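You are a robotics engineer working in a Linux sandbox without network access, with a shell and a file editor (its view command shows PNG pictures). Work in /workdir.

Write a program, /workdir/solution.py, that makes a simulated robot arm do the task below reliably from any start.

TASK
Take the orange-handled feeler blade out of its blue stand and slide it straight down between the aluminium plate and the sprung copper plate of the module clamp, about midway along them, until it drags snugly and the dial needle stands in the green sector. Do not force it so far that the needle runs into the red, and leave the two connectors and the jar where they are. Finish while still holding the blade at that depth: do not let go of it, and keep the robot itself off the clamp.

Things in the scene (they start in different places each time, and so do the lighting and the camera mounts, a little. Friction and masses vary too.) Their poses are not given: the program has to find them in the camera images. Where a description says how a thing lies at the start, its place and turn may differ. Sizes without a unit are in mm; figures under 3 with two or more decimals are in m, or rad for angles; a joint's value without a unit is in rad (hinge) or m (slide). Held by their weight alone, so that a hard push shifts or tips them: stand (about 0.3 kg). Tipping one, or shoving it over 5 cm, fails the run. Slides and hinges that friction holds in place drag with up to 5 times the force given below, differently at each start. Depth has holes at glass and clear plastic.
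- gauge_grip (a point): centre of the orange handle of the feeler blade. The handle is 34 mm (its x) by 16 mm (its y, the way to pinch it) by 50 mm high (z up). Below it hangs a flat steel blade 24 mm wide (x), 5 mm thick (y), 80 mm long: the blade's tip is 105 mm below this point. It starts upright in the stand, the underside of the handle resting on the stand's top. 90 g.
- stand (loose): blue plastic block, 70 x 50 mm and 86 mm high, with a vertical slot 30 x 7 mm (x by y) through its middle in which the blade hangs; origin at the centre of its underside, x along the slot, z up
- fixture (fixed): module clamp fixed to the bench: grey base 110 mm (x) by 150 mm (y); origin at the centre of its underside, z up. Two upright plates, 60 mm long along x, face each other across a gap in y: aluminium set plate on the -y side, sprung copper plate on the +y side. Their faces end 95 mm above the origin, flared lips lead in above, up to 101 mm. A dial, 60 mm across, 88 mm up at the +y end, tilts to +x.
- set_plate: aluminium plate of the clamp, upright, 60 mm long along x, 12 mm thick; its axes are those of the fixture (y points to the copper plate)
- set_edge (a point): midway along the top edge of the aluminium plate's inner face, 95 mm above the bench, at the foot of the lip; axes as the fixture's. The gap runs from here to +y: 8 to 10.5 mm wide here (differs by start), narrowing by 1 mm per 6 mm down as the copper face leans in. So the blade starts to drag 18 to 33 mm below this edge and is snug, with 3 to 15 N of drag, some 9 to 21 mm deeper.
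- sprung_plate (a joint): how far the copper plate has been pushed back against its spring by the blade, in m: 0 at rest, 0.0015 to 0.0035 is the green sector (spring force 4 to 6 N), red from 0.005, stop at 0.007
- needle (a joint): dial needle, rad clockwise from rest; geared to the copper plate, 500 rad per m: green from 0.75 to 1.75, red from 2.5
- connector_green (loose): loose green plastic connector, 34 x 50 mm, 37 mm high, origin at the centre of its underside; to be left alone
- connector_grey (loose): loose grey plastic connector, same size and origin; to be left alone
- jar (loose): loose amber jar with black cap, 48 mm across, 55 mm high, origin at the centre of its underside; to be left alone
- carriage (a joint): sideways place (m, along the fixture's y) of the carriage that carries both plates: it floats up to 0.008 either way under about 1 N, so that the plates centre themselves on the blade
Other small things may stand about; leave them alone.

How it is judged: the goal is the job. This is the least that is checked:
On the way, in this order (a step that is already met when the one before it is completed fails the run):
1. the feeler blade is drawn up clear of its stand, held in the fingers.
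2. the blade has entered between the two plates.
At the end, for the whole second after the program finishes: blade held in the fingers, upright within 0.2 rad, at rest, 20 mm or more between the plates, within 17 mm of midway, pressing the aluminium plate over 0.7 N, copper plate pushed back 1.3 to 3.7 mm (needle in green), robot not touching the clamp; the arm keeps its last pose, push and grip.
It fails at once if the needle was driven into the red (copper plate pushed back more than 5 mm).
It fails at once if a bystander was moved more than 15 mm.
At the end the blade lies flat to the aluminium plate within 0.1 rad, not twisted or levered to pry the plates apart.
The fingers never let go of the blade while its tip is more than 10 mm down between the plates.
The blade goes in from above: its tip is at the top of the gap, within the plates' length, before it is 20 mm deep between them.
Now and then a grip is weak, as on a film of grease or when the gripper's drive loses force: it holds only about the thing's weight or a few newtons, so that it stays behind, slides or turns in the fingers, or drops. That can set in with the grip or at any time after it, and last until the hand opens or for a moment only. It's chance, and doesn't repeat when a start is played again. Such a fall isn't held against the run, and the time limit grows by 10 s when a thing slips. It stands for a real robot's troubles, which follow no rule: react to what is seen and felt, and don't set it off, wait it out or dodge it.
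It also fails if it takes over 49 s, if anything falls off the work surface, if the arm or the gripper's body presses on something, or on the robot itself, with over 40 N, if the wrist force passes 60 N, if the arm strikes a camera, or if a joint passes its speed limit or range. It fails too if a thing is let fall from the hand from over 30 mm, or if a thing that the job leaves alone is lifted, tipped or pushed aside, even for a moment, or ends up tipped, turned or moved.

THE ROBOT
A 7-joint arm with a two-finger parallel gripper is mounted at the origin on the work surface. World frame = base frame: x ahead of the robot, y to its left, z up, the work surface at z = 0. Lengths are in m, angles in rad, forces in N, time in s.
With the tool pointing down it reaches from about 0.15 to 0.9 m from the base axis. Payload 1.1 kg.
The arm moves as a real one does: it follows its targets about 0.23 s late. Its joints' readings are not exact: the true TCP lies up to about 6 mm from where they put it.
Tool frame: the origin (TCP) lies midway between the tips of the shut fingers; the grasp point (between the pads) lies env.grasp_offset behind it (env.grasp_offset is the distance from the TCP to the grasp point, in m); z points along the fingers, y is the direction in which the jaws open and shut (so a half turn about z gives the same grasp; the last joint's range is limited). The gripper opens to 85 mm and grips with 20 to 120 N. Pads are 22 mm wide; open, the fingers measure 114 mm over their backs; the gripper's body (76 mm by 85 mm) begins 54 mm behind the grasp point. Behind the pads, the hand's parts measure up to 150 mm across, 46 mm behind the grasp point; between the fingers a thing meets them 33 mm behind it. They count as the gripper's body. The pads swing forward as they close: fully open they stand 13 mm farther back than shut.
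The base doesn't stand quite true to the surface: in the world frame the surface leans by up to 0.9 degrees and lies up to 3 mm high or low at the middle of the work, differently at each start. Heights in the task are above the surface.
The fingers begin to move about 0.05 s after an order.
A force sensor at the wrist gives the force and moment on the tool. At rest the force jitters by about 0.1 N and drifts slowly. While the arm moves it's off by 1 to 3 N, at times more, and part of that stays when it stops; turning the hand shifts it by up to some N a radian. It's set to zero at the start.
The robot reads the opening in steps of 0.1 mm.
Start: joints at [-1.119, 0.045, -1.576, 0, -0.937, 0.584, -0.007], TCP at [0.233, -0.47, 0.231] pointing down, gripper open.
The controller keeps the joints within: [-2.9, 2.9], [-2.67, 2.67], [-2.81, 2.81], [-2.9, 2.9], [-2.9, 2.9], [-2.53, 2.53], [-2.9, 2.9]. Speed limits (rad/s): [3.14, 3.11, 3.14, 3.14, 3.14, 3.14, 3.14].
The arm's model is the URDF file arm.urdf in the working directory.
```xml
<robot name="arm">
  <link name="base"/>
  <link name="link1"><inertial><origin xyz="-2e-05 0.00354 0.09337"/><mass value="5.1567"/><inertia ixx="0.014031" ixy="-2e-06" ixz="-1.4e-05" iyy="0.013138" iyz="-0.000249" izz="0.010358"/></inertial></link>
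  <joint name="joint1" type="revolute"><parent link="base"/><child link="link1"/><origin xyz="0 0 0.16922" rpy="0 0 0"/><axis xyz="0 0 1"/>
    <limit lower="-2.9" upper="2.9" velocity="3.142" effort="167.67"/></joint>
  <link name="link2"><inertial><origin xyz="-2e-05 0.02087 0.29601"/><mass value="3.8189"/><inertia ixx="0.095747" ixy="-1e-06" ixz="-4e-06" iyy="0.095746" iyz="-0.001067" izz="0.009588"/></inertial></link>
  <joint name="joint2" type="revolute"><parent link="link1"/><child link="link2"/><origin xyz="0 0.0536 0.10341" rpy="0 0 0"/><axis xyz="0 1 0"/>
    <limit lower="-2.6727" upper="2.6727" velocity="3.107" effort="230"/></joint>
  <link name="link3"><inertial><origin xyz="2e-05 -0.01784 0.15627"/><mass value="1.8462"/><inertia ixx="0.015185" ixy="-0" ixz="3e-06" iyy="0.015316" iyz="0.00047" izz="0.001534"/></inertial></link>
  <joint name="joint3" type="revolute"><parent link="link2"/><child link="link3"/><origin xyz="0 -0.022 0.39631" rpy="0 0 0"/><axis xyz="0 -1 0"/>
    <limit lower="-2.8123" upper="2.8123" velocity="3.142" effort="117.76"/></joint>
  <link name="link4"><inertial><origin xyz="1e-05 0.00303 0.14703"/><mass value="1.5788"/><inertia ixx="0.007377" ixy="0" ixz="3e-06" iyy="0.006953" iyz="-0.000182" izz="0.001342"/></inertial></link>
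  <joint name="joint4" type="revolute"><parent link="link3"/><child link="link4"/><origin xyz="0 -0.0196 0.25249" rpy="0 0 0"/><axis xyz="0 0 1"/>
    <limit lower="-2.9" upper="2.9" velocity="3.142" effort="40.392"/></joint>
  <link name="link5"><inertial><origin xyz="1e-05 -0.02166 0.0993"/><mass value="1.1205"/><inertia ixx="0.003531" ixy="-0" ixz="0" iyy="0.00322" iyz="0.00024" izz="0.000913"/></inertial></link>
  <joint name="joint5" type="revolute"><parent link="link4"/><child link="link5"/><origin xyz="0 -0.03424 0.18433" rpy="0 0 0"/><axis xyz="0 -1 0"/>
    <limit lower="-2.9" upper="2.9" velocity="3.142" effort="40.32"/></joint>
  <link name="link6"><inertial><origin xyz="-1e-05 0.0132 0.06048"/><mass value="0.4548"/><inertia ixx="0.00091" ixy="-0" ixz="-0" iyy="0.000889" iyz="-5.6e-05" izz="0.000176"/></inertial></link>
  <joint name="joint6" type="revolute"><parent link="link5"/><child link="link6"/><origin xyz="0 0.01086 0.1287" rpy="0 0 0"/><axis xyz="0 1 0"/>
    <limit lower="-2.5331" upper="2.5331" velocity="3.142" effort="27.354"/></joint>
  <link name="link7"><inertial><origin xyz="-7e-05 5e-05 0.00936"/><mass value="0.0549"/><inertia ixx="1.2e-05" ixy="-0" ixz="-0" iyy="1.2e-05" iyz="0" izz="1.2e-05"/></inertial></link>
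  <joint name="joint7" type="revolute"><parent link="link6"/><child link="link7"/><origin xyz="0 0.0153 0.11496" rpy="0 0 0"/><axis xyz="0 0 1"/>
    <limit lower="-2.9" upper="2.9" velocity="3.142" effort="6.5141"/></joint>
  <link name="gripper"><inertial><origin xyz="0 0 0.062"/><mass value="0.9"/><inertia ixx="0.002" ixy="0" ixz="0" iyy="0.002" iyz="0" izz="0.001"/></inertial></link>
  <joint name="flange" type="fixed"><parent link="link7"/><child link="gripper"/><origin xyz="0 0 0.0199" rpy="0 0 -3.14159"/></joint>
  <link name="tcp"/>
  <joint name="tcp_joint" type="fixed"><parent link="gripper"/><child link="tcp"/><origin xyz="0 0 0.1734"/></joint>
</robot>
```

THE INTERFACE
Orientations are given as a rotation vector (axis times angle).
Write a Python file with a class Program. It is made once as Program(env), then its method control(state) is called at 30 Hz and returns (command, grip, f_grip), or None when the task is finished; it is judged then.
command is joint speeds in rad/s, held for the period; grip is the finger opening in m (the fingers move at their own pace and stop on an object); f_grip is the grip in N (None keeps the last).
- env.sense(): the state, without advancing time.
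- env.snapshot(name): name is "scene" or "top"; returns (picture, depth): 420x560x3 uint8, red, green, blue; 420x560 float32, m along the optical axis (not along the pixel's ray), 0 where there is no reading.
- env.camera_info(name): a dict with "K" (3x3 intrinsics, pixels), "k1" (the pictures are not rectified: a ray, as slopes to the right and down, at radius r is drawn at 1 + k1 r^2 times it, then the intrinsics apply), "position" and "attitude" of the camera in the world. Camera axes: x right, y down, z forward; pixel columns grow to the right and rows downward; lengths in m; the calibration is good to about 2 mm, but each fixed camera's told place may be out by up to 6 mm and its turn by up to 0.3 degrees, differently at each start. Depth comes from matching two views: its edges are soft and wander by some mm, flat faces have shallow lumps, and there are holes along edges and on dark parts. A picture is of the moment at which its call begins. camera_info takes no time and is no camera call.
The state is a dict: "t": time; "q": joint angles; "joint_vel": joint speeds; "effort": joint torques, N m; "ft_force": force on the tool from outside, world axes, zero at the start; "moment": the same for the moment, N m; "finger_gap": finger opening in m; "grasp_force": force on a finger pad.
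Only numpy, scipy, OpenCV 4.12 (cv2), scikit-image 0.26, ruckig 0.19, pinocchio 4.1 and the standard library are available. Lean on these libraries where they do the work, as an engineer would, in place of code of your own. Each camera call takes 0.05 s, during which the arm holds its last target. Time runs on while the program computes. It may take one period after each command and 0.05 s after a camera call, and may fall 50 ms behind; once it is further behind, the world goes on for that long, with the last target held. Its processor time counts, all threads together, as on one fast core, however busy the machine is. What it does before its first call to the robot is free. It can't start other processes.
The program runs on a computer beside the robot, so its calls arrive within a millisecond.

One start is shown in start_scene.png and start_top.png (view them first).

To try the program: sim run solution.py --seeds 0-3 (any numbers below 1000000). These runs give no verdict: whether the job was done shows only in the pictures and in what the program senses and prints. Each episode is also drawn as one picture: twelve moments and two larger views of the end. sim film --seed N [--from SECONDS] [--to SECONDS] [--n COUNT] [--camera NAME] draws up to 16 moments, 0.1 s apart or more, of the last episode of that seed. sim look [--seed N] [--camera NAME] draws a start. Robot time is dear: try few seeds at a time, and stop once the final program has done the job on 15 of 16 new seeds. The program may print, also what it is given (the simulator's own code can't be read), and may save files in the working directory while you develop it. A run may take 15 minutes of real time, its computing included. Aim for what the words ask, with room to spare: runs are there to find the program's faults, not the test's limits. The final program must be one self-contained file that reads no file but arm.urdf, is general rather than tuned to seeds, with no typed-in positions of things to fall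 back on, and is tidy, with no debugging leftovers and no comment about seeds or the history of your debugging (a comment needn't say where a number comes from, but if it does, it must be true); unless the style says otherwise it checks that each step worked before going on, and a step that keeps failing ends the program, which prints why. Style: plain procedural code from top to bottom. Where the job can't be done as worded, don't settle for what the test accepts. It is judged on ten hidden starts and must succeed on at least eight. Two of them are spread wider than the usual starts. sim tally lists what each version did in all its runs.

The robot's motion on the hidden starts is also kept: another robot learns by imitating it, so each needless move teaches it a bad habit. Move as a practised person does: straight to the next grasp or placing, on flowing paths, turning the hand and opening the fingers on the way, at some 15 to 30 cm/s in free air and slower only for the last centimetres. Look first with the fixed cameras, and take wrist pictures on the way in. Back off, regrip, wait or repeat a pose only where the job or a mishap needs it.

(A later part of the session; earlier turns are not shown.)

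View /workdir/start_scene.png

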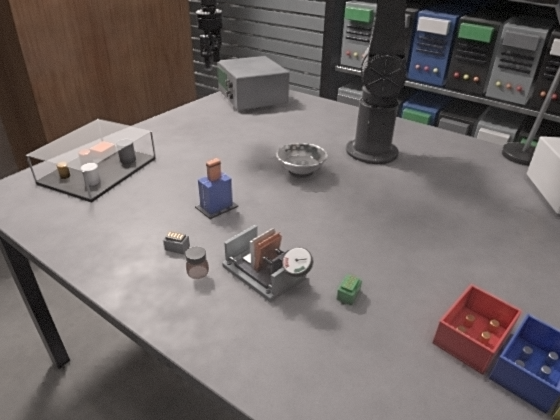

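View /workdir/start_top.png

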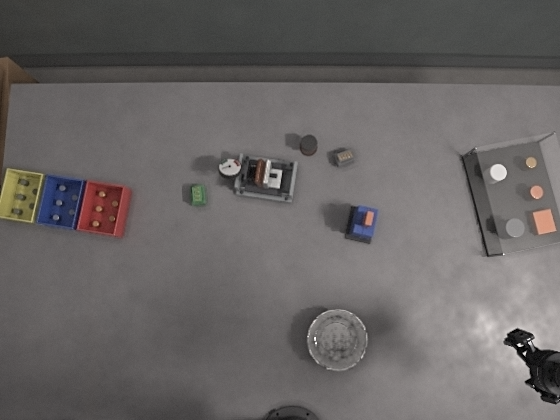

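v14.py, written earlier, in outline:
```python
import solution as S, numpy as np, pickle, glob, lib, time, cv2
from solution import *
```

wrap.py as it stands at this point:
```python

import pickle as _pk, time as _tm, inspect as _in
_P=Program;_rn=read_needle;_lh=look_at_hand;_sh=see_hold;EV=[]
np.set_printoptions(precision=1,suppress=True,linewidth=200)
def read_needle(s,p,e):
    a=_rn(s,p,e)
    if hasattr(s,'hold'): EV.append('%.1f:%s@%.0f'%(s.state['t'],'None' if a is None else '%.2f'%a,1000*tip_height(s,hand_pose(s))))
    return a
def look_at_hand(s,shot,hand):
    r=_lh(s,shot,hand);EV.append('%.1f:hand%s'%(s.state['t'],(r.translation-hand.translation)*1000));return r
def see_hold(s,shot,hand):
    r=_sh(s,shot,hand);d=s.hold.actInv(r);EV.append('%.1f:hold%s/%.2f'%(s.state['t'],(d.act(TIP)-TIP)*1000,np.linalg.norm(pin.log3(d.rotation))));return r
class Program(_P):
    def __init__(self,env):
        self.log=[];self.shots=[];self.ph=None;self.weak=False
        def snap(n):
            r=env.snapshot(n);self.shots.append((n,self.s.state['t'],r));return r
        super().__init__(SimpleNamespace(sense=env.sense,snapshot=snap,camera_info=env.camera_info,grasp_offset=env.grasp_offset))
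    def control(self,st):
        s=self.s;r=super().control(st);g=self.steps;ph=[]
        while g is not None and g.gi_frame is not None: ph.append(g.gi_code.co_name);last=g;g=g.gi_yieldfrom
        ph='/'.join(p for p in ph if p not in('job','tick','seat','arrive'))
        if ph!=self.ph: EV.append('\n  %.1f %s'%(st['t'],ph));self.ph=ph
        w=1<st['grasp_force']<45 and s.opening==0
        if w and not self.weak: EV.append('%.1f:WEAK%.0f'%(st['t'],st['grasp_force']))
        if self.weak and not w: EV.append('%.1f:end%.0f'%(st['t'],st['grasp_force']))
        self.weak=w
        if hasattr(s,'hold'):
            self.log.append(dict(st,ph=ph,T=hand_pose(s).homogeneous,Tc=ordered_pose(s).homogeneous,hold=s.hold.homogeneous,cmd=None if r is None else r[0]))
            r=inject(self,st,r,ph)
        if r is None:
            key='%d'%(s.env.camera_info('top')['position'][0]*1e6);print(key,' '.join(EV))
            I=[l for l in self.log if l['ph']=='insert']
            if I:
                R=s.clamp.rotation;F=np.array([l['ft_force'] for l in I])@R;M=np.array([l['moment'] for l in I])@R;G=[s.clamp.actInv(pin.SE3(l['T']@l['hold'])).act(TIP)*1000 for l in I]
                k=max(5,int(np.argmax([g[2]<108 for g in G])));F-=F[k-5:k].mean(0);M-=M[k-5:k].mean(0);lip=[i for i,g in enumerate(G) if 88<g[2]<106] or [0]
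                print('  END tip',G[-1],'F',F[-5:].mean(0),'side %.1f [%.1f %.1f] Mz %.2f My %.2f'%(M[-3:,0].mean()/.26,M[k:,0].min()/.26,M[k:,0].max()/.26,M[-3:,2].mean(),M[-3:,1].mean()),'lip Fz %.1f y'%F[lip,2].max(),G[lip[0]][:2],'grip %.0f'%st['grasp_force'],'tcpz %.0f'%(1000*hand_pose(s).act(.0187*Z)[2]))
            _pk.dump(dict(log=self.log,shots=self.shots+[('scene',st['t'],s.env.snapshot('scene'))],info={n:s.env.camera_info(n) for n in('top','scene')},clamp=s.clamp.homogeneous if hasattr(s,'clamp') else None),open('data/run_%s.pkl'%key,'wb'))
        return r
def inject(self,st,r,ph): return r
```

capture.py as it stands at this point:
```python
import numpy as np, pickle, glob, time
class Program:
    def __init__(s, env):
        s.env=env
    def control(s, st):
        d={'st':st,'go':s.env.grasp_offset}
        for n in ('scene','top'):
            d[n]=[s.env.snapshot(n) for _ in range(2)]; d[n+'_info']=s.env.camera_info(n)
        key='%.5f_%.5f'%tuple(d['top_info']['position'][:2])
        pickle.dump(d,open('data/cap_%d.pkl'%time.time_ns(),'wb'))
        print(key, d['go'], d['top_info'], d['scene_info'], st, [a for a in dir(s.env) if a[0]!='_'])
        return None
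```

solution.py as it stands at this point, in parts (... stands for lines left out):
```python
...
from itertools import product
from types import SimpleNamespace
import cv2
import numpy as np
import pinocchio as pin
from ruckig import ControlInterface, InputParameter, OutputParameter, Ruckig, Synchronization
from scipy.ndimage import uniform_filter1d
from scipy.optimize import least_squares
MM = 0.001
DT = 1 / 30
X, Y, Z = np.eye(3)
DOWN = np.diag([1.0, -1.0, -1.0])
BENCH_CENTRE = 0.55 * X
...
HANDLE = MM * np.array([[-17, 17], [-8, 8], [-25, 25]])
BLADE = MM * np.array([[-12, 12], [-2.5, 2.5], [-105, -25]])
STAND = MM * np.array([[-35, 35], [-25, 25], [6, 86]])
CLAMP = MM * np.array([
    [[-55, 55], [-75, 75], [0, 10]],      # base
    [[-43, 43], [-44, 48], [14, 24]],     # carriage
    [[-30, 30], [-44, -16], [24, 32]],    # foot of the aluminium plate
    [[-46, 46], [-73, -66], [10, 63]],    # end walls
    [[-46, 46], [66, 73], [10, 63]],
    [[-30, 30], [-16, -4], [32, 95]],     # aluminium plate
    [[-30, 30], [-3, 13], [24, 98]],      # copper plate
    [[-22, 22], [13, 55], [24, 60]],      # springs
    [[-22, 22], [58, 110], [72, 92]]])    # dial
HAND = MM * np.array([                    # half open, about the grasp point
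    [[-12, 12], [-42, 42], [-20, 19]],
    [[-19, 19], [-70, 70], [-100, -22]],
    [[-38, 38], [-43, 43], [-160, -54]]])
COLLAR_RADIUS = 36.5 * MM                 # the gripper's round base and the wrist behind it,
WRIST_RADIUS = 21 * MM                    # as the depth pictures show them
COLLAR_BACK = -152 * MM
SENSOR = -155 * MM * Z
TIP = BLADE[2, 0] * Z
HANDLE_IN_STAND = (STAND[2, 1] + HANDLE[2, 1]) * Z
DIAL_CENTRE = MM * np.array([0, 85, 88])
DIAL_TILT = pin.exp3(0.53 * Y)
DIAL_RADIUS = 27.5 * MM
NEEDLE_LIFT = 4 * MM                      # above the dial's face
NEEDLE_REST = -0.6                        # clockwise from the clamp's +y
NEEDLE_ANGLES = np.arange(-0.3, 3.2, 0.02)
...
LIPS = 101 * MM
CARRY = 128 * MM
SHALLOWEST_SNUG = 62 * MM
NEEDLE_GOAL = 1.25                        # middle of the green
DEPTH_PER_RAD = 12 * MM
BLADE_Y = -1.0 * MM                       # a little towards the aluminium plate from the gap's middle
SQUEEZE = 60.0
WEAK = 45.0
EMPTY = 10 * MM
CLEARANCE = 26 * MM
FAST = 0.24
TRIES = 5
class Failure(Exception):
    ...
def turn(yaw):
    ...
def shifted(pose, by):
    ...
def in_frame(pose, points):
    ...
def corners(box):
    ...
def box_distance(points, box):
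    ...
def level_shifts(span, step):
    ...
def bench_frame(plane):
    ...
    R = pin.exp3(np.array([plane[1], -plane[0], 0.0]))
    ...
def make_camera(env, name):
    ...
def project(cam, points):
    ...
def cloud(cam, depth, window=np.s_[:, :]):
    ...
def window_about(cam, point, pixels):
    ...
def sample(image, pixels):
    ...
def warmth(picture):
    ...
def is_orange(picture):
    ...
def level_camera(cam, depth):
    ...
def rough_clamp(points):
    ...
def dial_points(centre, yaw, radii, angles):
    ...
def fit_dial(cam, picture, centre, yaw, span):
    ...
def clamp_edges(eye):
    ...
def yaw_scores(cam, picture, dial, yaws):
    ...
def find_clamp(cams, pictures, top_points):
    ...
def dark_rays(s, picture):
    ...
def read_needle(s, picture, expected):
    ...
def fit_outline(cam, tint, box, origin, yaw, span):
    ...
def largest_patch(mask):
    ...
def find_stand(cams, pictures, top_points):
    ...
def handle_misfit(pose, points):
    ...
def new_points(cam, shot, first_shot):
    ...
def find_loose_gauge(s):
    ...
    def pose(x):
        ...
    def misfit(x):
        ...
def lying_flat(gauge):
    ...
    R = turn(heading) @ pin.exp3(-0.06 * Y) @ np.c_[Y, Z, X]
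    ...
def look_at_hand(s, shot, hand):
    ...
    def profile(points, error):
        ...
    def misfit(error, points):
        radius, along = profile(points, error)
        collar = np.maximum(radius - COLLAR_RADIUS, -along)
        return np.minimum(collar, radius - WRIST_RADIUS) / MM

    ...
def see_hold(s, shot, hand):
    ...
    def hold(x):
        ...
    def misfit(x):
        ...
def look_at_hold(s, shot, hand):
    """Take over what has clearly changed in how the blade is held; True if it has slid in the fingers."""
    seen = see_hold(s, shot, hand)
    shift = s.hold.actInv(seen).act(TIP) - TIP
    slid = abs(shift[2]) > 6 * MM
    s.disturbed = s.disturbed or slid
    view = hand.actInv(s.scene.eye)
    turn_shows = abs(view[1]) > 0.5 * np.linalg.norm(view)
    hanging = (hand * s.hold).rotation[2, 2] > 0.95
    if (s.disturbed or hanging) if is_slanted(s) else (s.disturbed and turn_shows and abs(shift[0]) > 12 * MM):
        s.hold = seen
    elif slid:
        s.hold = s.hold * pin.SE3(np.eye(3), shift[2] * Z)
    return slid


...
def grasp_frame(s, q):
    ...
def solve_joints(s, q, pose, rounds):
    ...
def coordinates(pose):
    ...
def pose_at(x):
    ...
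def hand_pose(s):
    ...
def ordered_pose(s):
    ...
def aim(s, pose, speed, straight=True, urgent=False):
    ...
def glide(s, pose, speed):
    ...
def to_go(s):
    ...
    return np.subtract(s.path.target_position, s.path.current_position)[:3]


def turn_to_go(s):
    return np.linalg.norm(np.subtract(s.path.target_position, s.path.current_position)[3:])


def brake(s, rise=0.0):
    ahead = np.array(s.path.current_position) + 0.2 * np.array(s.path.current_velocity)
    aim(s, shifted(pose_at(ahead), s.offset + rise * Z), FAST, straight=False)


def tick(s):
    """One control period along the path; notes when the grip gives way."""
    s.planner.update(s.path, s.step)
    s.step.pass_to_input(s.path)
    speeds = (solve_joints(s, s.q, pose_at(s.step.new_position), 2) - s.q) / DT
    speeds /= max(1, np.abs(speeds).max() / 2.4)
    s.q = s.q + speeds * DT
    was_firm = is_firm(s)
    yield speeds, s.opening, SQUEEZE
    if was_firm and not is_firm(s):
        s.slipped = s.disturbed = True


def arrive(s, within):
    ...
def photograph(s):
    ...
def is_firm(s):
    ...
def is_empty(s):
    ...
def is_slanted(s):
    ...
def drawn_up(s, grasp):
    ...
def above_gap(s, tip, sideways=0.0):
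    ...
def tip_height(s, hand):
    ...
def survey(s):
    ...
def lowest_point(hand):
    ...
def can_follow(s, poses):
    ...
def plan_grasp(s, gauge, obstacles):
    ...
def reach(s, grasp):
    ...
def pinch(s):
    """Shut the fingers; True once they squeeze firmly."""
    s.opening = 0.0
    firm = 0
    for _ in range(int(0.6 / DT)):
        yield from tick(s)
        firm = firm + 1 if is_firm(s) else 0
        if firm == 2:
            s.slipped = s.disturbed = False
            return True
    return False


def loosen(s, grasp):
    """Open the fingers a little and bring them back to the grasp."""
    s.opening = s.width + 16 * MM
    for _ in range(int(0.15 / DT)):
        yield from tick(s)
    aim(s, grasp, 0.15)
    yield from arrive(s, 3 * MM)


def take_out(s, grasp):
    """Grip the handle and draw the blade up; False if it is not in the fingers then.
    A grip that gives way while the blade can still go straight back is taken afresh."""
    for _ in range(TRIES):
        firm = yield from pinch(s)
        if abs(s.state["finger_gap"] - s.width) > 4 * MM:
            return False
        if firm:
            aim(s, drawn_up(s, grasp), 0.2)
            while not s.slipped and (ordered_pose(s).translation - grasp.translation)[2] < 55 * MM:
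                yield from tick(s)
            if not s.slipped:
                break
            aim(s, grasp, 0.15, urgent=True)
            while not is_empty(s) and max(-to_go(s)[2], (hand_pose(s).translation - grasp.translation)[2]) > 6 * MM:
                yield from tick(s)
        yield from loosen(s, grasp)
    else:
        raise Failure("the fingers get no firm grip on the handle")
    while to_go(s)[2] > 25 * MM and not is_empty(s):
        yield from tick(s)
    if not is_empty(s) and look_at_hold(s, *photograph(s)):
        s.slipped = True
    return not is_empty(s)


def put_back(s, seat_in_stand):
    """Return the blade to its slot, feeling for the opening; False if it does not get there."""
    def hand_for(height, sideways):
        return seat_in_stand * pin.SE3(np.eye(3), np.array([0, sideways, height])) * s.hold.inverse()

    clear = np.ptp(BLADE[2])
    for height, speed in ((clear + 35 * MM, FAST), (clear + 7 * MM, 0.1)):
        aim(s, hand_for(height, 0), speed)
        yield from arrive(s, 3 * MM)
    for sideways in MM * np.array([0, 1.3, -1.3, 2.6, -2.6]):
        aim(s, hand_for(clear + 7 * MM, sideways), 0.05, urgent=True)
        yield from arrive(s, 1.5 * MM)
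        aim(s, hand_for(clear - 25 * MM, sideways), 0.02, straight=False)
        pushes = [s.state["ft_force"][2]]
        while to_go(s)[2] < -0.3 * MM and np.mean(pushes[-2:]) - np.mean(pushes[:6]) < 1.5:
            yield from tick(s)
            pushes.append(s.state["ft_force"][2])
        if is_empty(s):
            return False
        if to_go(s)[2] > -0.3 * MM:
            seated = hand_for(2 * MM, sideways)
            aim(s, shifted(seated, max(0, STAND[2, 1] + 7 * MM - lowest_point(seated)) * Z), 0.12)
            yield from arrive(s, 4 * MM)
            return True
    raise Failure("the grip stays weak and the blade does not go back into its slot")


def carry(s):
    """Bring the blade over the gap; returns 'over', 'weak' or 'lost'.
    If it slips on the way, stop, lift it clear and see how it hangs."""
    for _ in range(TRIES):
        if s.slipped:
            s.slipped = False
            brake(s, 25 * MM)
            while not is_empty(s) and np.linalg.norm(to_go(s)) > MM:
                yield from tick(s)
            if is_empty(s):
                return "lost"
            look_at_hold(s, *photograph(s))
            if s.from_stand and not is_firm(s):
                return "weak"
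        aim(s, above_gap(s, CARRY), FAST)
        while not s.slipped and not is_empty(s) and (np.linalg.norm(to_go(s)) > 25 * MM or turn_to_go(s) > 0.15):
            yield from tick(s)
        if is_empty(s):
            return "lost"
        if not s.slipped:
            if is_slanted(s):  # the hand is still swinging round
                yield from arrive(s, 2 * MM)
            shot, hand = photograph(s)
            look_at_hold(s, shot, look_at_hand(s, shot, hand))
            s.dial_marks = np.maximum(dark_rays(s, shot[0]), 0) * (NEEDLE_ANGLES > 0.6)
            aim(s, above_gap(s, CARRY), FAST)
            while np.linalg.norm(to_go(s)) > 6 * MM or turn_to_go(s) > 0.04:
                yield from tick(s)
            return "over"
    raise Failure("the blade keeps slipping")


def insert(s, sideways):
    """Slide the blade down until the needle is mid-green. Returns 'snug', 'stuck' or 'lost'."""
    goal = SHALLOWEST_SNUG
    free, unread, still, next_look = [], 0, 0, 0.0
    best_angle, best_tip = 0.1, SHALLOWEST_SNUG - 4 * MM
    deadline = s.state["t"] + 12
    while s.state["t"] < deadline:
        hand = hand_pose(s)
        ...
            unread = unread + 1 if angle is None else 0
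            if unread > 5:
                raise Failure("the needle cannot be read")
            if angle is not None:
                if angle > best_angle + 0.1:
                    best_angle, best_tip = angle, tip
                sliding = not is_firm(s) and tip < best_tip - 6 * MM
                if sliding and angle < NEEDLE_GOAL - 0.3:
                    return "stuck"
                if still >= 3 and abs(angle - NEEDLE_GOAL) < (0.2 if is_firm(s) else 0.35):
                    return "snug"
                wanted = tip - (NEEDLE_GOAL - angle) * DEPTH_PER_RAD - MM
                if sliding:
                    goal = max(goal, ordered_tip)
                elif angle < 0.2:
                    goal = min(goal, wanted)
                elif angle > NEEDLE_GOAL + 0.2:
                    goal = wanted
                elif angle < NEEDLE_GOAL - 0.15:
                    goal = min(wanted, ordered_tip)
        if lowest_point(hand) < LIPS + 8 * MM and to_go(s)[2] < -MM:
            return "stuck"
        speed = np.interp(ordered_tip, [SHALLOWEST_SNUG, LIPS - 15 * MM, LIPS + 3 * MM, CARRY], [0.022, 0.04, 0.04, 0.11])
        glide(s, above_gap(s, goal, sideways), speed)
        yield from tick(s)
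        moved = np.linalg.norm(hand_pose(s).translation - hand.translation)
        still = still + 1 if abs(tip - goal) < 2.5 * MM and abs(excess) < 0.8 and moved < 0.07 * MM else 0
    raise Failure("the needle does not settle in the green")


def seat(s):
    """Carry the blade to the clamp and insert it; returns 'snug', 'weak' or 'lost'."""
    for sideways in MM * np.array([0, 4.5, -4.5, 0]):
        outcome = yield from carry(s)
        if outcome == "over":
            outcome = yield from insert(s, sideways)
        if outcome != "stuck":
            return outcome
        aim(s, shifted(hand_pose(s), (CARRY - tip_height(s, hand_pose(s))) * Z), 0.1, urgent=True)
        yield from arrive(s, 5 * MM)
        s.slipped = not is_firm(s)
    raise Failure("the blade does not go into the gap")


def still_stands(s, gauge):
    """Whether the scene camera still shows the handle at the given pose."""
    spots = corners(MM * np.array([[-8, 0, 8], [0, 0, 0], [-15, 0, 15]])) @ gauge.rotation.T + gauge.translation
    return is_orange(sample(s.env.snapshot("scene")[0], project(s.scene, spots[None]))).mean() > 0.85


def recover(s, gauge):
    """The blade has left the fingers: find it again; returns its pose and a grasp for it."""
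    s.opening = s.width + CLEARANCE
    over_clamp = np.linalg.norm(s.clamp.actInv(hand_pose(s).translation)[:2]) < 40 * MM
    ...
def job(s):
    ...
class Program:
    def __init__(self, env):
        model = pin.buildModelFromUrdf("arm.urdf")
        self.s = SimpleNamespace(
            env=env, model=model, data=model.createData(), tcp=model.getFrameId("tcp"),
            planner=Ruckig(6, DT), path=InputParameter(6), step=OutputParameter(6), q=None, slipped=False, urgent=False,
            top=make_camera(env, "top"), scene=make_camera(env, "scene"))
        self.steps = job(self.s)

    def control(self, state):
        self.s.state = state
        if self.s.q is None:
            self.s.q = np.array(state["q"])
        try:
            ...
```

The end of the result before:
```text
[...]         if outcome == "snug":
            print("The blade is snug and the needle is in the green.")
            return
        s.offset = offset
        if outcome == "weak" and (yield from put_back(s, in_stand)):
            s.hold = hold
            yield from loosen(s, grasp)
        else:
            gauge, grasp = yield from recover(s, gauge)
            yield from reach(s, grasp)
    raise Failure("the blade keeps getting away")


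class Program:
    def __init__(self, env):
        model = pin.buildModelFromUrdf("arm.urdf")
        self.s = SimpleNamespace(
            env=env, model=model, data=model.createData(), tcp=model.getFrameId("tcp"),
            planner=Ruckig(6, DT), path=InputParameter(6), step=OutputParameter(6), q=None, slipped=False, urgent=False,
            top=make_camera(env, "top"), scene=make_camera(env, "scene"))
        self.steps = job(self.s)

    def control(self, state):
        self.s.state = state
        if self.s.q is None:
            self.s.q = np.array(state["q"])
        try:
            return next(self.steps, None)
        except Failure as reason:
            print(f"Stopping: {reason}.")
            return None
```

```bash
cd /workdir; python3 - <<'E'
exec(open('ed.py').read())
rep('''    was_firm = is_firm(s)
    yield speeds, s.opening, SQUEEZE
    if was_firm and not is_firm(s):
        s.slipped = s.disturbed = True
''','''    yield speeds, s.opening, SQUEEZE
    if s.was_firm and not is_firm(s):
        s.slipped = s.disturbed = True
    s.was_firm = is_firm(s)
''')
between('def loosen(','def put_back(','''def loosen(s, grasp):
    """Open the fingers a little and bring them back to the grasp."""
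    s.opening = s.width + 16 * MM
    brake(s, urgent=True)
    for _ in range(int(0.15 / DT)):
        yield from tick(s)
    aim(s, grasp, 0.15)
    yield from arrive(s, 3 * MM)


def take_out(s, grasp):
    """Grip the handle and draw the blade up; False if it is not in the fingers then.
    A grip that gives way before the blade has properly left its seat is taken afresh."""
    for _ in range(TRIES):
        firm = yield from pinch(s)
        if abs(s.state["finger_gap"] - s.width) > 4 * MM:
            return False
        if firm:
            aim(s, drawn_up(s, grasp), 0.2)
            while not s.slipped and (hand_pose(s).translation - grasp.translation)[2] < 9 * MM:
                yield from tick(s)
            if not s.slipped:
                break
        yield from loosen(s, grasp)
    else:
        raise Failure("the fingers get no firm grip on the handle")
    while to_go(s)[2] > 25 * MM and not is_empty(s):
        yield from tick(s)
    if not is_empty(s) and look_at_hold(s, *photograph(s)):
        s.slipped = True
    return not is_empty(s)


''')
between('def brake(','def tick(','''def brake(s, rise=0.0, urgent=False):
    """Stop where the present motion runs out, or that much higher."""
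    ahead = np.array(s.path.current_position) + (0.08 if urgent else 0.2) * np.array(s.path.current_velocity)
    aim(s, shifted(pose_at(ahead), s.offset + rise * Z), FAST, straight=False, urgent=urgent)


''')
rep('''    for height, speed in ((clear + 35 * MM, FAST), (clear + 7 * MM, 0.1)):
        aim(s, hand_for(height, 0), speed)
        yield from arrive(s, 3 * MM)
''','''    aim(s, hand_for(clear + 35 * MM, 0), FAST)
    yield from arrive(s, 8 * MM)
    look_at_hold(s, *photograph(s))
''')
rep("aim(s, hand_for(clear + 7 * MM, sideways), 0.05, urgent=True)\n        yield from arrive(s, 1.5 * MM)","aim(s, hand_for(clear + 8 * MM, sideways), 0.1, urgent=True)\n        yield from arrive(s, 2 * MM)")
rep("hand_for(clear - 25 * MM, sideways), 0.02","hand_for(clear - 20 * MM, sideways), 0.02")
rep("seated = hand_for(2 * MM, sideways)","seated = hand_for(8 * MM, sideways)")
rep("            if s.from_stand and not is_firm(s):\n","            if s.from_stand and not (is_firm(s) and -12 * MM < s.hold.translation[2] < 28 * MM):\n")
rep("Returns 'snug', 'stuck' or 'lost'.","Returns 'snug', 'stuck', 'slipped' or 'lost'.")
rep('''            return "lost"

        # The push''','''            return "lost"
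        if s.slipped and best_angle < 0.2:  # not yet wedged, so it still comes out freely
            return "slipped"

        # The push''')
rep('''                if sliding and angle < NEEDLE_GOAL - 0.3:
                    return "stuck"''','''                if sliding and angle < NEEDLE_GOAL - 0.3:
                    return "slipped"''')
rep('''to_go(s)[2] < -MM:
            return "stuck"''','''to_go(s)[2] < -MM:
            return "slipped"''')
between('def seat(','def still_stands','''def seat(s):
    """Carry the blade to the clamp and insert it; returns 'snug', 'weak' or 'lost'.
    A blade that lands on a plate is lifted and tried a little to one side, then to the other."""
    sideways = MM * np.array([0, 4.5, -4.5])
    for _ in range(TRIES):
        outcome = yield from carry(s)
        if outcome == "over":
            outcome = yield from insert(s, sideways[0])
        if outcome not in ("stuck", "slipped"):
            return outcome
        aim(s, shifted(hand_pose(s), (CARRY - tip_height(s, hand_pose(s))) * Z), 0.12, urgent=True)
        yield from arrive(s, 8 * MM)
        s.slipped = outcome == "slipped"
        if outcome == "stuck":
            sideways = np.roll(sideways, -1)
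    raise Failure("the blade does not go into the gap")


''')
rep("        return np.minimum(collar, radius - WRIST_RADIUS) / MM","        return np.r_[np.minimum(collar, radius - WRIST_RADIUS) / MM, 0.5 * error]")
between('''    view = hand.actInv(s.scene.eye)''','''        s.hold = seen''','''    if is_slanted(s):
        trust_turn = s.disturbed or (hand * s.hold).rotation[2, 2] > 0.95
    else:  # a turn needs a slip to cause it, and cannot be judged edge-on
        view = hand.actInv(s.scene.eye)
        trust_turn = s.disturbed and abs(view[1]) > 0.5 * np.linalg.norm(view) and abs(shift[0]) > 12 * MM
    if trust_turn:
''')
between('        self.s = SimpleNamespace(','        self.steps =','''        self.s = SimpleNamespace(
            env=env, top=make_camera(env, "top"), scene=make_camera(env, "scene"),
            model=model, data=model.createData(), tcp=model.getFrameId("tcp"),
            planner=Ruckig(6, DT), path=InputParameter(6), step=OutputParameter(6), urgent=False,
            q=None,             # the joint target
            offset=None,        # from where the joints put the hand to where the camera sees it
            hold=None,          # the blade's pose in the hand
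            was_firm=False,
            slipped=False,      # the grip has given way and nothing has been done about it yet
            disturbed=False)    # it has given way at some time since the fingers shut
''')
rep("            s.slipped = s.disturbed = False\n","            s.slipped = s.disturbed = False\n")
save()
w=open('wrap.py').read().replace("if hasattr(s,'hold'):","if s.hold is not None:");open('wrap.py','w').write(w)
E
cat > v24.py <<'E'
from v14 import *
rng=np.random.default_rng(0)
rows=[];
for i in range(18):
    d=lib.load(i);rows.append([lib.proj(np.array(p),d['scene_info'])[1] for p in([.33,-.35,.39],[.4,-.25,.39],[.33,.0,.39],[.33,.35,.39],[.72,.35,.39],[.72,-.35,.39])])
print('collar row min/max',np.min(rows,0),np.max(rows,0))
d=lib.load(0);s,g=mk({n:d[n+'_info'] for n in('top','scene')},{n:d[n][0] for n in('top','scene')},d['st']['q']);q0=s.q.copy();x0=np.array(s.path.current_position);bad=0;worst=0;low=1
def go():
    s.planner.update(s.path,s.step);s.step.pass_to_input(s.path)
for n in range(3000):
    s.path.current_position=x0+rng.normal(0,1e-3,6);s.path.current_velocity=[0]*6;s.path.current_acceleration=[0]*6
    P=lambda z:pin.SE3(turn(rng.uniform(-1,1))@DOWN,np.array([rng.uniform(.35,.72),rng.uniform(-.35,.35),z]))
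    try:
        a=P(.114);b=P(.239);aim(s,shifted(a,.065*Z),FAST)
        while np.linalg.norm(to_go(s))>.04 or turn_to_go(s)>.4: go()
        a=shifted(a,rng.normal(0,.005,3));aim(s,shifted(a,.065*Z),FAST)
        while np.linalg.norm(to_go(s))>.022 or turn_to_go(s)>.15: go()
        aim(s,a,.17,straight=False)
        for k in range(35):
            go();t=to_go(s);low=min(low,-t[2])
            if -t[2]<.043: worst=max(worst,np.linalg.norm(t[:2]))
        aim(s,shifted(a,.125*Z),.2)
        while to_go(s)[2]>.025: go()
        aim(s,b,FAST)
        while np.linalg.norm(to_go(s))>.025 or turn_to_go(s)>.15: go()
        b=shifted(b,rng.normal(0,.002,3));aim(s,b,FAST)
        while np.linalg.norm(to_go(s))>.006 or turn_to_go(s)>.04: go()
        for k in range(90): glide(s,shifted(b,[0,1e-4*k*(k%7==0),-.07]),.04);go()
    except Exception as e: bad+=1;print(str(e)[:80])
print('errors',bad,'xy left at handle top mm',worst*1000,'undershoot',low*1000)
s.path.current_position=x0;s.q=q0
for x,y in product((.33,.5,.72),(-.38,0,.38)):
    ok=[]
    for yaw in(-1.5,-.8,0,.8,1.5):
        try: gr=plan_grasp(s,pin.SE3(turn(yaw),np.array([x,y,.111])),np.empty((0,3)));ok.append('%.1f/%s'%(coordinates(gr)[5],is_slanted(s)))
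        except Failure: ok.append('no')
    print(x,y,ok)
E
python3 v24.py
```

```text
collar row min/max [ 23.8  33.7  44.8  75.4 141.9  55.2] [ 49.2  57.4  63.6  94.1 167.9  80.3]
errors 0 xy left at handle top mm 15.031190380419511 undershoot -8.326672684688674e-14
0.33 -0.38 ['-1.5/False', '-0.8/False', '0.0/False', '0.8/False', '1.5/False']
0.33 0 ['-1.5/False', '-0.8/False', '0.0/False', '0.8/False', '1.5/False']
0.33 0.38 ['-1.5/False', '-0.8/False', '0.0/False', '0.8/False', '1.5/False']
0.5 -0.38 ['-1.5/False', '-0.8/False', '0.0/False', '0.8/False', '1.5/False']
0.5 0 ['-1.5/False', '-0.8/False', '0.0/False', '0.8/False', '1.5/False']
0.5 0.38 ['-1.5/False', '-0.8/False', '0.0/False', '0.8/False', '1.5/False']
0.72 -0.38 ['-1.5/False', '-0.8/False', '0.0/False', '0.8/False', '1.5/False']
0.72 0 ['-1.5/False', '-0.8/False', '0.0/False', '0.8/False', '1.5/False']
0.72 0.38 ['-1.5/False', '-0.8/False', '0.0/False', '0.8/False', '1.5/False']
```

```bash
cd /workdir && cat -n solution.py | sed -n 1,420p
```

```bash
cd /workdir && cat -n solution.py | sed -n 420,900p
```

```bash
cd /workdir && cat v24.py; cat wrap.py; cat ed.py; cat inj_drop.py inj_weak.py
```

```text
     1	"""Draw the feeler blade from its stand and slide it into the clamp until the needle is in the green.
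     2	
     3	Everything is placed in the bench frame as the scene camera sees it (z = 0 on the bench). The
     4	arm's own idea of that frame is out by some millimetres, so the gripper is measured in the same
     5	camera on the way to the handle and on the way to the clamp. The steps that move the arm are
     6	generators that yield one command per control period; job() runs them in order.
     7	"""
     8	from itertools import product
     9	from types import SimpleNamespace
    10	
    11	import cv2
    12	import numpy as np
    13	import pinocchio as pin
    14	from ruckig import ControlInterface, InputParameter, OutputParameter, Ruckig, Synchronization
    15	from scipy.ndimage import uniform_filter1d
    16	from scipy.optimize import least_squares
    17	
    18	MM = 0.001
    19	DT = 1 / 30
    20	X, Y, Z = np.eye(3)
    21	DOWN = np.diag([1.0, -1.0, -1.0])
    22	BENCH_CENTRE = 0.55 * X
    23	
    24	# Shapes, as boxes of [x, y, z] ranges in each thing's own frame.
    25	HANDLE = MM * np.array([[-17, 17], [-8, 8], [-25, 25]])
    26	BLADE = MM * np.array([[-12, 12], [-2.5, 2.5], [-105, -25]])
    27	STAND = MM * np.array([[-35, 35], [-25, 25], [6, 86]])
    28	CLAMP = MM * np.array([
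    29	    [[-55, 55], [-75, 75], [0, 10]],      # base
    30	    [[-43, 43], [-44, 48], [14, 24]],     # carriage
    31	    [[-30, 30], [-44, -16], [24, 32]],    # foot of the aluminium plate
    32	    [[-46, 46], [-73, -66], [10, 63]],    # end walls
    33	    [[-46, 46], [66, 73], [10, 63]],
    34	    [[-30, 30], [-16, -4], [32, 95]],     # aluminium plate
    35	    [[-30, 30], [-3, 13], [24, 98]],      # copper plate
    36	    [[-22, 22], [13, 55], [24, 60]],      # springs
    37	    [[-22, 22], [58, 110], [72, 92]]])    # dial
    38	HAND = MM * np.array([                    # half open, about the grasp point
    39	    [[-12, 12], [-42, 42], [-20, 19]],
    40	    [[-19, 19], [-70, 70], [-100, -22]],
    41	    [[-38, 38], [-43, 43], [-160, -54]]])
    42	COLLAR_RADIUS = 36.5 * MM                 # the gripper's round base and the wrist behind it,
    43	WRIST_RADIUS = 21 * MM                    # as the depth pictures show them
    44	COLLAR_BACK = -152 * MM
    45	SENSOR = -155 * MM * Z
    46	TIP = BLADE[2, 0] * Z
    47	HANDLE_IN_STAND = (STAND[2, 1] + HANDLE[2, 1]) * Z
    48	DIAL_CENTRE = MM * np.array([0, 85, 88])
    49	DIAL_TILT = pin.exp3(0.53 * Y)
    50	DIAL_RADIUS = 27.5 * MM
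    51	NEEDLE_LIFT = 4 * MM                      # above the dial's face
    52	NEEDLE_REST = -0.6                        # clockwise from the clamp's +y
    53	NEEDLE_ANGLES = np.arange(-0.3, 3.2, 0.02)
    54	
    55	# Heights of the blade's tip.
    56	LIPS = 101 * MM
    57	CARRY = 128 * MM
    58	SHALLOWEST_SNUG = 62 * MM
    59	
    60	NEEDLE_GOAL = 1.25                        # middle of the green
    61	DEPTH_PER_RAD = 12 * MM
    62	BLADE_Y = -1.0 * MM                       # a little towards the aluminium plate from the gap's middle
    63	SQUEEZE = 60.0
    64	WEAK = 45.0
    65	EMPTY = 10 * MM
    66	CLEARANCE = 26 * MM
    67	FAST = 0.24
    68	TRIES = 5
    69	
    70	
    71	class Failure(Exception):
    72	    """A step that cannot be completed."""
    73	
    74	
    75	# ---------------------------------------------------------------- geometry
    76	
    77	def turn(yaw):
    78	    return pin.exp3(yaw * Z)
    79	
    80	
    81	def shifted(pose, by):
    82	    return pin.SE3(pose.rotation, pose.translation + by)
    83	
    84	
    85	def in_frame(pose, points):
    86	    return (points - pose.translation) @ pose.rotation
    87	
    88	
    89	def corners(box):
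    90	    return np.stack(np.meshgrid(*box), -1).reshape(-1, 3)
    91	
    92	
    93	def box_distance(points, box):
    94	    """Signed distance from a box, negative inside."""
    95	    beyond = np.abs(points - box.mean(1)) - np.ptp(box, axis=1) / 2
    96	    return np.linalg.norm(np.maximum(beyond, 0), axis=-1) + np.minimum(beyond.max(-1), 0)
    97	
    98	
    99	def level_shifts(span, step):
   100	    axis = np.arange(-span, span + step / 2, step)
   101	    return np.stack(np.meshgrid(axis, axis, 0.0), -1).reshape(-1, 3)
   102	
   103	
   104	def bench_frame(plane):
   105	    """Pose of the bench from its (slope in x, slope in y, height at the centre)."""
   106	    R = pin.exp3(np.array([plane[1], -plane[0], 0.0]))
   107	    return pin.SE3(R, BENCH_CENTRE + plane[2] * Z - R @ BENCH_CENTRE)
   108	
   109	
   110	# ---------------------------------------------------------------- cameras
   111	
   112	def make_camera(env, name):
   113	    info = env.camera_info(name)
   114	    K, k1 = np.array(info["K"], float), info["k1"]
   115	    rows, cols = np.mgrid[:420, :560]
   116	    right, down = (cols - K[0, 2]) / K[0, 0], (rows - K[1, 2]) / K[1, 1]
   117	    radius = np.linspace(0, 1.2, 200)
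   118	    scale = 1 + k1 * radius**2
   119	    scale = np.interp(np.hypot(right, down), radius * scale, scale)
   120	    return SimpleNamespace(name=name, K=K, k1=k1, rays=np.dstack([right / scale, down / scale, np.ones_like(scale)]),
   121	                           eye=np.array(info["position"], float), R=pin.exp3(np.array(info["attitude"], float)))
   122	
   123	
   124	def project(cam, points):
   125	    local = (points - cam.eye) @ cam.R
   126	    slopes = local[..., :2] / local[..., 2:]
   127	    slopes = slopes * (1 + cam.k1 * (slopes**2).sum(-1, keepdims=True))
   128	    return slopes * np.diag(cam.K)[:2] + cam.K[:2, 2]
   129	
   130	
   131	def cloud(cam, depth, window=np.s_[:, :]):
   132	    """A point for each pixel; pixels without a reading lie at the camera itself."""
   133	    return (cam.rays[window] * depth[window][..., None]) @ cam.R.T + cam.eye
   134	
   135	
   136	def window_about(cam, point, pixels):
   137	    col, row = project(cam, point).astype(int)
   138	    return np.s_[max(row - pixels, 0):max(row + pixels, 1), max(col - pixels, 0):max(col + pixels, 1)]
   139	
   140	
   141	def sample(image, pixels):
   142	    pixels = pixels.astype(np.float32)
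   143	    return cv2.remap(image, pixels[..., 0], pixels[..., 1], cv2.INTER_LINEAR, borderMode=cv2.BORDER_REPLICATE)
   144	
   145	
   146	def warmth(picture):
   147	    """Red less blue: high on the handle, low on the stand, near zero on anything grey."""
   148	    return picture[..., 0].astype(np.float32) - picture[..., 2]
   149	
   150	
   151	def is_orange(picture):
   152	    return warmth(picture) > np.maximum(0.25 * picture[..., 0], 15)
   153	
   154	
   155	def level_camera(cam, depth):
   156	    """Fit the bench plane, restate the camera's pose in the bench frame and return the plane."""
   157	    points = cloud(cam, depth, np.s_[::3, ::3]) - BENCH_CENTRE
   158	    points = points[(np.abs(points) < [0.27, 0.42, 0.03]).all(-1)]
   159	    basis = np.c_[points[:, :2], np.ones(len(points))]
   160	    keep = np.ones(len(points), bool)
   161	    for band in (10 * MM, 5 * MM, 4 * MM, 4 * MM):
   162	        plane = np.linalg.lstsq(basis[keep], points[keep, 2], rcond=None)[0]
   163	        keep = np.abs(points[:, 2] - basis @ plane) < band
   164	    to_bench = bench_frame(plane).inverse()
   165	    cam.eye, cam.R = to_bench.act(cam.eye), to_bench.rotation @ cam.R
   166	    return plane
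   167	
   168	
   169	# ---------------------------------------------------------------- finding the clamp
   170	
   171	def rough_clamp(points):
   172	    """Match the clamp's height map against the view from above; returns its origin and yaw."""
   173	    cell, half, corner, size = 5 * MM, 24, np.array([0.15, -0.6]), (160, 240)
   174	    index = np.round((points[..., :2] - corner) / cell).astype(int)
   175	    inside = ((index >= 0) & (index < size)).all(-1) & (points[..., 2] < 0.2)
   176	    heights = np.zeros(size, np.float32)
   177	    np.maximum.at(heights, tuple(index[inside].T), points[inside, 2].astype(np.float32))
   178	    cells = cell * np.dstack(np.mgrid[-half:half + 1, -half:half + 1])
   179	    matches = []
   180	    for yaw in np.radians(np.arange(-90, 91, 10)):
   181	        local = (cells @ turn(yaw)[:2, :2])[:, :, None]
   182	        over = (np.abs(local - CLAMP[:, :2].mean(-1)) <= np.ptp(CLAMP[:, :2], axis=-1) / 2 + 2 * MM).all(-1)
   183	        model = (over * CLAMP[:, 2, 1]).max(-1).astype(np.float32)
   184	        mask = (model > 0).astype(np.float32)
   185	        misfit, _, (col, row), _ = cv2.minMaxLoc(cv2.matchTemplate(heights, model, cv2.TM_SQDIFF, mask=mask))
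   186	        matches.append((misfit / mask.sum(), yaw, *(corner + cell * np.array([row + half, col + half]))))
   187	    misfit, yaw, x, y = min(matches)
   188	    if misfit > (32 * MM)**2:
   189	        raise Failure("the clamp is not to be seen")
   190	    return np.array([x, y, 0.0]), yaw
   191	
   192	
   193	def dial_points(centre, yaw, radii, angles):
   194	    """Points in the plane of the dial; angles run clockwise from the clamp's +y."""
   195	    flat = np.multiply.outer(radii, np.c_[np.sin(angles), np.cos(angles), 0 * angles])
   196	    return centre + flat @ (turn(yaw) @ DIAL_TILT).T
   197	
   198	
   199	def fit_dial(cam, picture, centre, yaw, span):
   200	    """Move the dial's centre, at its known height, until its rim lies round the white face."""
   201	    white = cv2.GaussianBlur(picture.min(2).astype(np.float32), (0, 0), 0.6)
   202	    angles = np.linspace(0, 2 * np.pi, 48, endpoint=False)
   203	    for shifts in (level_shifts(span, 2 * MM), level_shifts(2 * MM, 0.25 * MM)):
   204	        rings = project(cam, dial_points(centre, yaw, DIAL_RADIUS + MM * np.array([-2, 2]), angles))
   205	        moved = project(cam, centre + shifts) - project(cam, centre)
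   206	        inner, outer = (sample(white, ring + moved[:, None]) for ring in rings)
   207	        centre = centre + shifts[np.tanh((inner - outer) / 60).mean(1).argmax()]
   208	    return centre
   209	
   210	
   211	def clamp_edges(eye):
   212	    """Points along the clamp's straight edges that an eye in its frame sees, and their directions."""
   213	    points, directions = [], []
   214	    for box in CLAMP[:6]:
   215	        for axis, unit in enumerate(np.eye(3)):
   216	            ranges = list(box)
   217	            ranges[axis] = np.arange(box[axis, 0] + 4 * MM, box[axis, 1] - 3 * MM, 4 * MM)
   218	            points.append(corners(ranges))
   219	            directions.append(np.tile(unit, (len(points[-1]), 1)))
   220	    points, directions = np.vstack(points), np.vstack(directions)
   221	    along = (CLAMP + [0.3 * MM, -0.3 * MM] - points[:, None, :, None]) / (eye - points)[:, None, :, None]
   222	    enter, leave = along.min(-1).max(-1), along.max(-1).min(-1)
   223	    seen = ~((enter < leave) & (leave > 0)).any(1)
   224	    return points[seen], directions[seen]
   225	
   226	
   227	def yaw_scores(cam, picture, dial, yaws):
   228	    """How well the clamp's edges meet the picture's as it is swung about its dial."""
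   229	    middle = turn(yaws.mean())
   230	    points, directions = clamp_edges((cam.eye - dial) @ middle + DIAL_CENTRE)
   231	    points = points - DIAL_CENTRE
   232	    along = project(cam, dial + (points + MM * directions) @ middle.T) - project(cam, dial + points @ middle.T)
   233	    length = np.linalg.norm(along, axis=1)
   234	    across = 0.7 * along[:, ::-1] * [1, -1] / length[:, None]
   235	    pixels = project(cam, dial + np.array([points @ turn(yaw).T for yaw in yaws]))
   236	    smooth = cv2.GaussianBlur(picture.astype(np.float32), (0, 0), 0.6)
   237	    step = np.linalg.norm(sample(smooth, pixels + across) - sample(smooth, pixels - across), axis=-1)
   238	    return step / (step + 30) @ length / length.sum()
   239	
   240	
   241	def find_clamp(cams, pictures, top_points):
   242	    """The centre of the dial according to each camera, and the clamp's yaw."""
   243	    origin, yaw = rough_clamp(top_points)
   244	    dials = [origin + turn(yaw) @ DIAL_CENTRE] * len(cams)
   245	    for span, swing in ((26 * MM, 0.16), (4 * MM, 0.04)):
   246	        dials = [fit_dial(*view, yaw, span) for view in zip(cams, pictures, dials)]
   247	        yaws = yaw + np.arange(-swing, swing + 0.001, 0.004)
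   248	        yaw = yaws[sum(yaw_scores(*view, yaws) for view in zip(cams, pictures, dials)).argmax()]
   249	    return dials, yaw
   250	
   251	
   252	def dark_rays(s, picture):
   253	    """For each of NEEDLE_ANGLES, how much darker the ray from the hub is than those beside it."""
   254	    flank = 18
   255	    angles = NEEDLE_REST + NEEDLE_ANGLES[0] + 0.02 * np.arange(-flank, len(NEEDLE_ANGLES) + flank)
   256	    hub = s.clamp.act(DIAL_CENTRE + NEEDLE_LIFT * DIAL_TILT @ Z)
   257	    rays = dial_points(hub, s.clamp_yaw, MM * np.arange(6, 16.5), angles)
   258	    shade = np.log(sample(picture, project(s.scene, rays)).mean(-1) + 1).mean(0)
   259	    shade = uniform_filter1d(shade, 5)
   260	    return np.minimum(shade[:-2 * flank], shade[2 * flank:]) - shade[flank:-flank]
   261	
   262	
   263	def read_needle(s, picture, expected):
   264	    """The needle's angle from rest, or None. A ray far from the expected angle has to be twice as clear."""
   265	    darkness = dark_rays(s, picture) - s.dial_marks
   266	    darkness[np.abs(NEEDLE_ANGLES - expected) > 0.6] /= 2
   267	    return NEEDLE_ANGLES[darkness.argmax()] if darkness.max() > 0.03 else None
   268	
   269	
   270	# ---------------------------------------------------------------- finding the blade
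   271	
   272	def fit_outline(cam, tint, box, origin, yaw, span):
   273	    """Slide an upright box over the bench until its outline encloses the tint; returns (score, origin)."""
   274	    hull = cv2.convexHull(project(cam, origin + corners(box) @ turn(yaw).T).astype(np.float32))[:, 0]
   275	    pixels, normals = [], []
   276	    for a, b in zip(hull, np.roll(hull, -1, 0)):
   277	        length = np.linalg.norm(b - a)
   278	        count = int(length / 1.5)
   279	        pixels += [a + (b - a) * (i + 0.5) / count for i in range(count)]
   280	        normals += [(b - a)[::-1] * [1, -1] / length] * count
   281	    pixels, normals = np.array(pixels), np.array(normals)
   282	    middle = box.mean(1)
   283	    start = project(cam, origin + middle)
   284	    for shifts in (level_shifts(span, 2 * MM), level_shifts(1.5 * MM, 0.5 * MM)):
   285	        moved = pixels + (project(cam, origin + middle + shifts) - start)[:, None]
   286	        score = np.tanh((sample(tint, moved - normals) - sample(tint, moved + normals)) / 50).mean(1)
   287	        origin = origin + shifts[score.argmax()]
   288	    return score.max(), origin
   289	
   290	
   291	def largest_patch(mask):
   292	    count, labels, stats, _ = cv2.connectedComponentsWithStats(mask.astype(np.uint8))
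   293	    return labels == 1 + stats[1:, cv2.CC_STAT_AREA].argmax() if count > 1 else mask
   294	
   295	
   296	def find_stand(cams, pictures, top_points):
   297	    """The stand's origin according to each camera, and its yaw."""
   298	    in_reach = (np.abs(top_points - [0.55, 0, 0.13]) < [0.35, 0.52, 0.02]).all(-1)
   299	    handle = top_points[largest_patch(in_reach & is_orange(pictures[0]))]
   300	    if len(handle) < 15:
   301	        raise Failure("the orange handle is not to be seen")
   302	    origin = np.median(handle, 0) * [1, 1, 0]
   303	    tints = [cv2.GaussianBlur(-warmth(picture), (0, 0), 0.5) for picture in pictures]
   304	    yaws = np.radians(np.arange(-90, 90, 10))
   305	    fits = [fit_outline(cams[0], tints[0], STAND, origin, yaw, 6 * MM) for yaw in yaws]
   306	    best = np.argmax([score for score, _ in fits])
   307	    origins = [fits[best][1], fit_outline(cams[1], tints[1], STAND, fits[best][1], yaws[best], 24 * MM)[1]]
   308	    yaws = yaws[best] + np.radians(np.arange(-9, 9.1, 1.5))
   309	    fits = [[fit_outline(cam, tint, STAND, origin, yaw, 0) for cam, tint, origin in zip(cams, tints, origins)]
   310	            for yaw in yaws]
   311	    best = np.argmax([sum(score for score, _ in fit) for fit in fits])
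   312	    return [origin for _, origin in fits[best]], yaws[best]
   313	
   314	
   315	def handle_misfit(pose, points):
   316	    """Distances in mm of seen points from the handle, whose edges the depth picture rounds off."""
   317	    return box_distance(in_frame(pose, points), HANDLE) / MM + 1.5
   318	
   319	
   320	def new_points(cam, shot, first_shot):
   321	    """Points on the handle, other points that are new since the first picture, and all that stands on the bench."""
   322	    (picture, depth), (first_picture, first_depth) = shot, first_shot
   323	    points = cloud(cam, depth)
   324	    valid = (depth > 0) & (first_depth > 0)
   325	    nearer = cv2.blur(np.where(valid, np.clip(first_depth - depth, -0.02, 0.02), 0), (3, 3)) > 3.5 * MM
   326	    on_bench = (np.abs(points - [0.55, 0, 0.11]) < [0.4, 0.55, 0.11]).all(-1)
   327	    orange = is_orange(picture)
   328	    unchanged = np.abs(warmth(picture) - warmth(first_picture)) < 12
   329	    high = points[..., 2] > LIPS + 8 * MM
   330	    handle = largest_patch(on_bench & orange & ((nearer & ~unchanged) | high))
   331	    solid = np.abs(depth - cv2.medianBlur(depth, 3)) < 3 * MM
   332	    solid &= cv2.morphologyEx(depth, cv2.MORPH_GRADIENT, np.ones((3, 3))) < 30 * MM
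   333	    return points[handle], points[on_bench & nearer & ~orange & (warmth(picture) > -15)], points[on_bench & solid]
   334	
   335	
   336	def find_loose_gauge(s):
   337	    """The pose of the blade wherever it has come to lie, and the points of everything round it."""
   338	    views = [new_points(cam, s.env.snapshot(cam.name), first) for cam, first in zip((s.top, s.scene), s.first_shots)]
   339	    best = max((view[0] for view in views), key=len)
   340	    if len(best) < 30:
   341	        raise Failure("the dropped blade is not to be seen")
   342	    middle = np.median(best, 0)
   343	    handle, others, around = (np.vstack(part) - middle for part in zip(*views))
   344	    handle = handle[np.linalg.norm(handle, axis=1) < 45 * MM]
   345	    others = others[np.abs(np.linalg.norm(others, axis=1) - 72 * MM) < 38 * MM]
   346	
   347	    # The blade points the way along which most of the other new points lie.
   348	    ways = np.array([turn(yaw) @ pin.exp3(dip * Y) @ X
   349	                     for yaw in np.radians(np.arange(0, 360, 6)) for dip in np.radians(np.arange(-66, 91, 6))])
   350	    along = others @ ways.T
   351	    near = (along > 0) & ((others**2).sum(1)[:, None] - along**2 < (15 * MM)**2)
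   352	    way = near.sum(0).argmax()
   353	    blade = others[near[:, way]]
   354	    if len(blade) < 20:
   355	        raise Failure("cannot tell which way the dropped blade points")
   356	    start = pin.Quaternion.FromTwoVectors(-Z, blade.mean(0)).matrix()
   357	    handle, blade = handle[::len(handle) // 150 + 1] + middle, blade[::len(blade) // 150 + 1] + middle
   358	
   359	    def pose(x):
   360	        return pin.SE3(start @ pin.exp3(0.02 * x[3:]), middle + MM * x[:3])
   361	
   362	    def misfit(x):
   363	        sunk = np.minimum((np.vstack([corners(HANDLE), corners(BLADE)]) @ pose(x).rotation.T + pose(x).translation)[:, 2], 0)
   364	        return np.r_[handle_misfit(pose(x), handle), box_distance(in_frame(pose(x), blade), BLADE) / MM + 1, 8 * sunk / MM]
   365	
   366	    fits = [least_squares(misfit, [0, 0, -5, 0, 0, roll / 0.02], loss="soft_l1", f_scale=2.0, max_nfev=20)
   367	            for roll in np.radians([0, 60, 120])]
   368	    gauge = pose(min(fits, key=lambda fit: fit.cost).x)
   369	    if gauge.translation[2] < 14 * MM and abs(gauge.rotation[2, 1]) > 0.9:
   370	        gauge = lying_flat(gauge)
   371	    around = around[(np.linalg.norm(around, axis=1) < 0.22) & (around[:, 2] + middle[2] > 12 * MM)] + middle
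   372	    apart = np.minimum(*(box_distance(in_frame(gauge, around), box) for box in (HANDLE, BLADE)))
   373	    return gauge, around[apart > 10 * MM]
   374	
   375	
   376	def lying_flat(gauge):
   377	    """The nearest pose that rests on the bench, on the handle's broad side and the blade's tip."""
   378	    heading = np.arctan2(gauge.rotation[1, 2], gauge.rotation[0, 2])
   379	    R = turn(heading) @ pin.exp3(-0.06 * Y) @ np.c_[Y, Z, X]
   380	    return pin.SE3(R, gauge.translation * [1, 1, 0] + 9.5 * MM * Z)
   381	
   382	
   383	def look_at_hand(s, shot, hand):
   384	    """Correct the arm's offset by where the gripper's collar is seen. Returns the hand's true pose."""
   385	    points = cloud(s.scene, shot[1], window_about(s.scene, hand.act(COLLAR_BACK * Z), 45)).reshape(-1, 3)
   386	
   387	    def profile(points, error):
   388	        local = in_frame(shifted(hand, MM * error), points)
   389	        return np.hypot(local[:, 0], local[:, 1]), local[:, 2] - COLLAR_BACK
   390	
   391	    def misfit(error, points):
   392	        radius, along = profile(points, error)
   393	        collar = np.maximum(radius - COLLAR_RADIUS, -along)
   394	        return np.r_[np.minimum(collar, radius - WRIST_RADIUS) / MM, 0.5 * error]
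   395	
   396	    error = np.zeros(3)
   397	    for margin in (22 * MM, 10 * MM):
   398	        radius, along = profile(points, error)
   399	        near = points[(np.abs(along) < 34 * MM) & (radius < COLLAR_RADIUS + margin)]
   400	        if len(near) < 100:
   401	            return hand
   402	        error = least_squares(misfit, error, args=(near,), loss="soft_l1", f_scale=2.0, max_nfev=15).x
   403	    s.offset = s.offset + MM * error
   404	    return shifted(hand, MM * error)
   405	
   406	
   407	def see_hold(s, shot, hand):
   408	    """The blade's pose in the hand as seen: it can only slide and turn in the plane of the pads."""
   409	    window = window_about(s.scene, hand.translation, 85)
   410	    points = cloud(s.scene, shot[1], window)
   411	    local = in_frame(hand, points)
   412	    between = (np.abs(local[..., 1]) < s.state["finger_gap"] / 2 + 3 * MM) & (points[..., 2] > LIPS + 8 * MM)
   413	    orange = is_orange(shot[0][window])
   414	    handle = local[between & orange & (np.linalg.norm(local, axis=-1) < 0.075)]
   415	    if len(handle) < 15:
   416	        return s.hold
   417	    middle = np.median(handle, 0)
   418	    apart = np.linalg.norm(local - middle, axis=-1)
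   419	    beyond = (middle - local) @ s.hold.rotation[:, 2] > 0.75 * apart
   420	    blade = local[between & ~orange & beyond & (apart > 42 * MM) & (apart < 0.105)]
```

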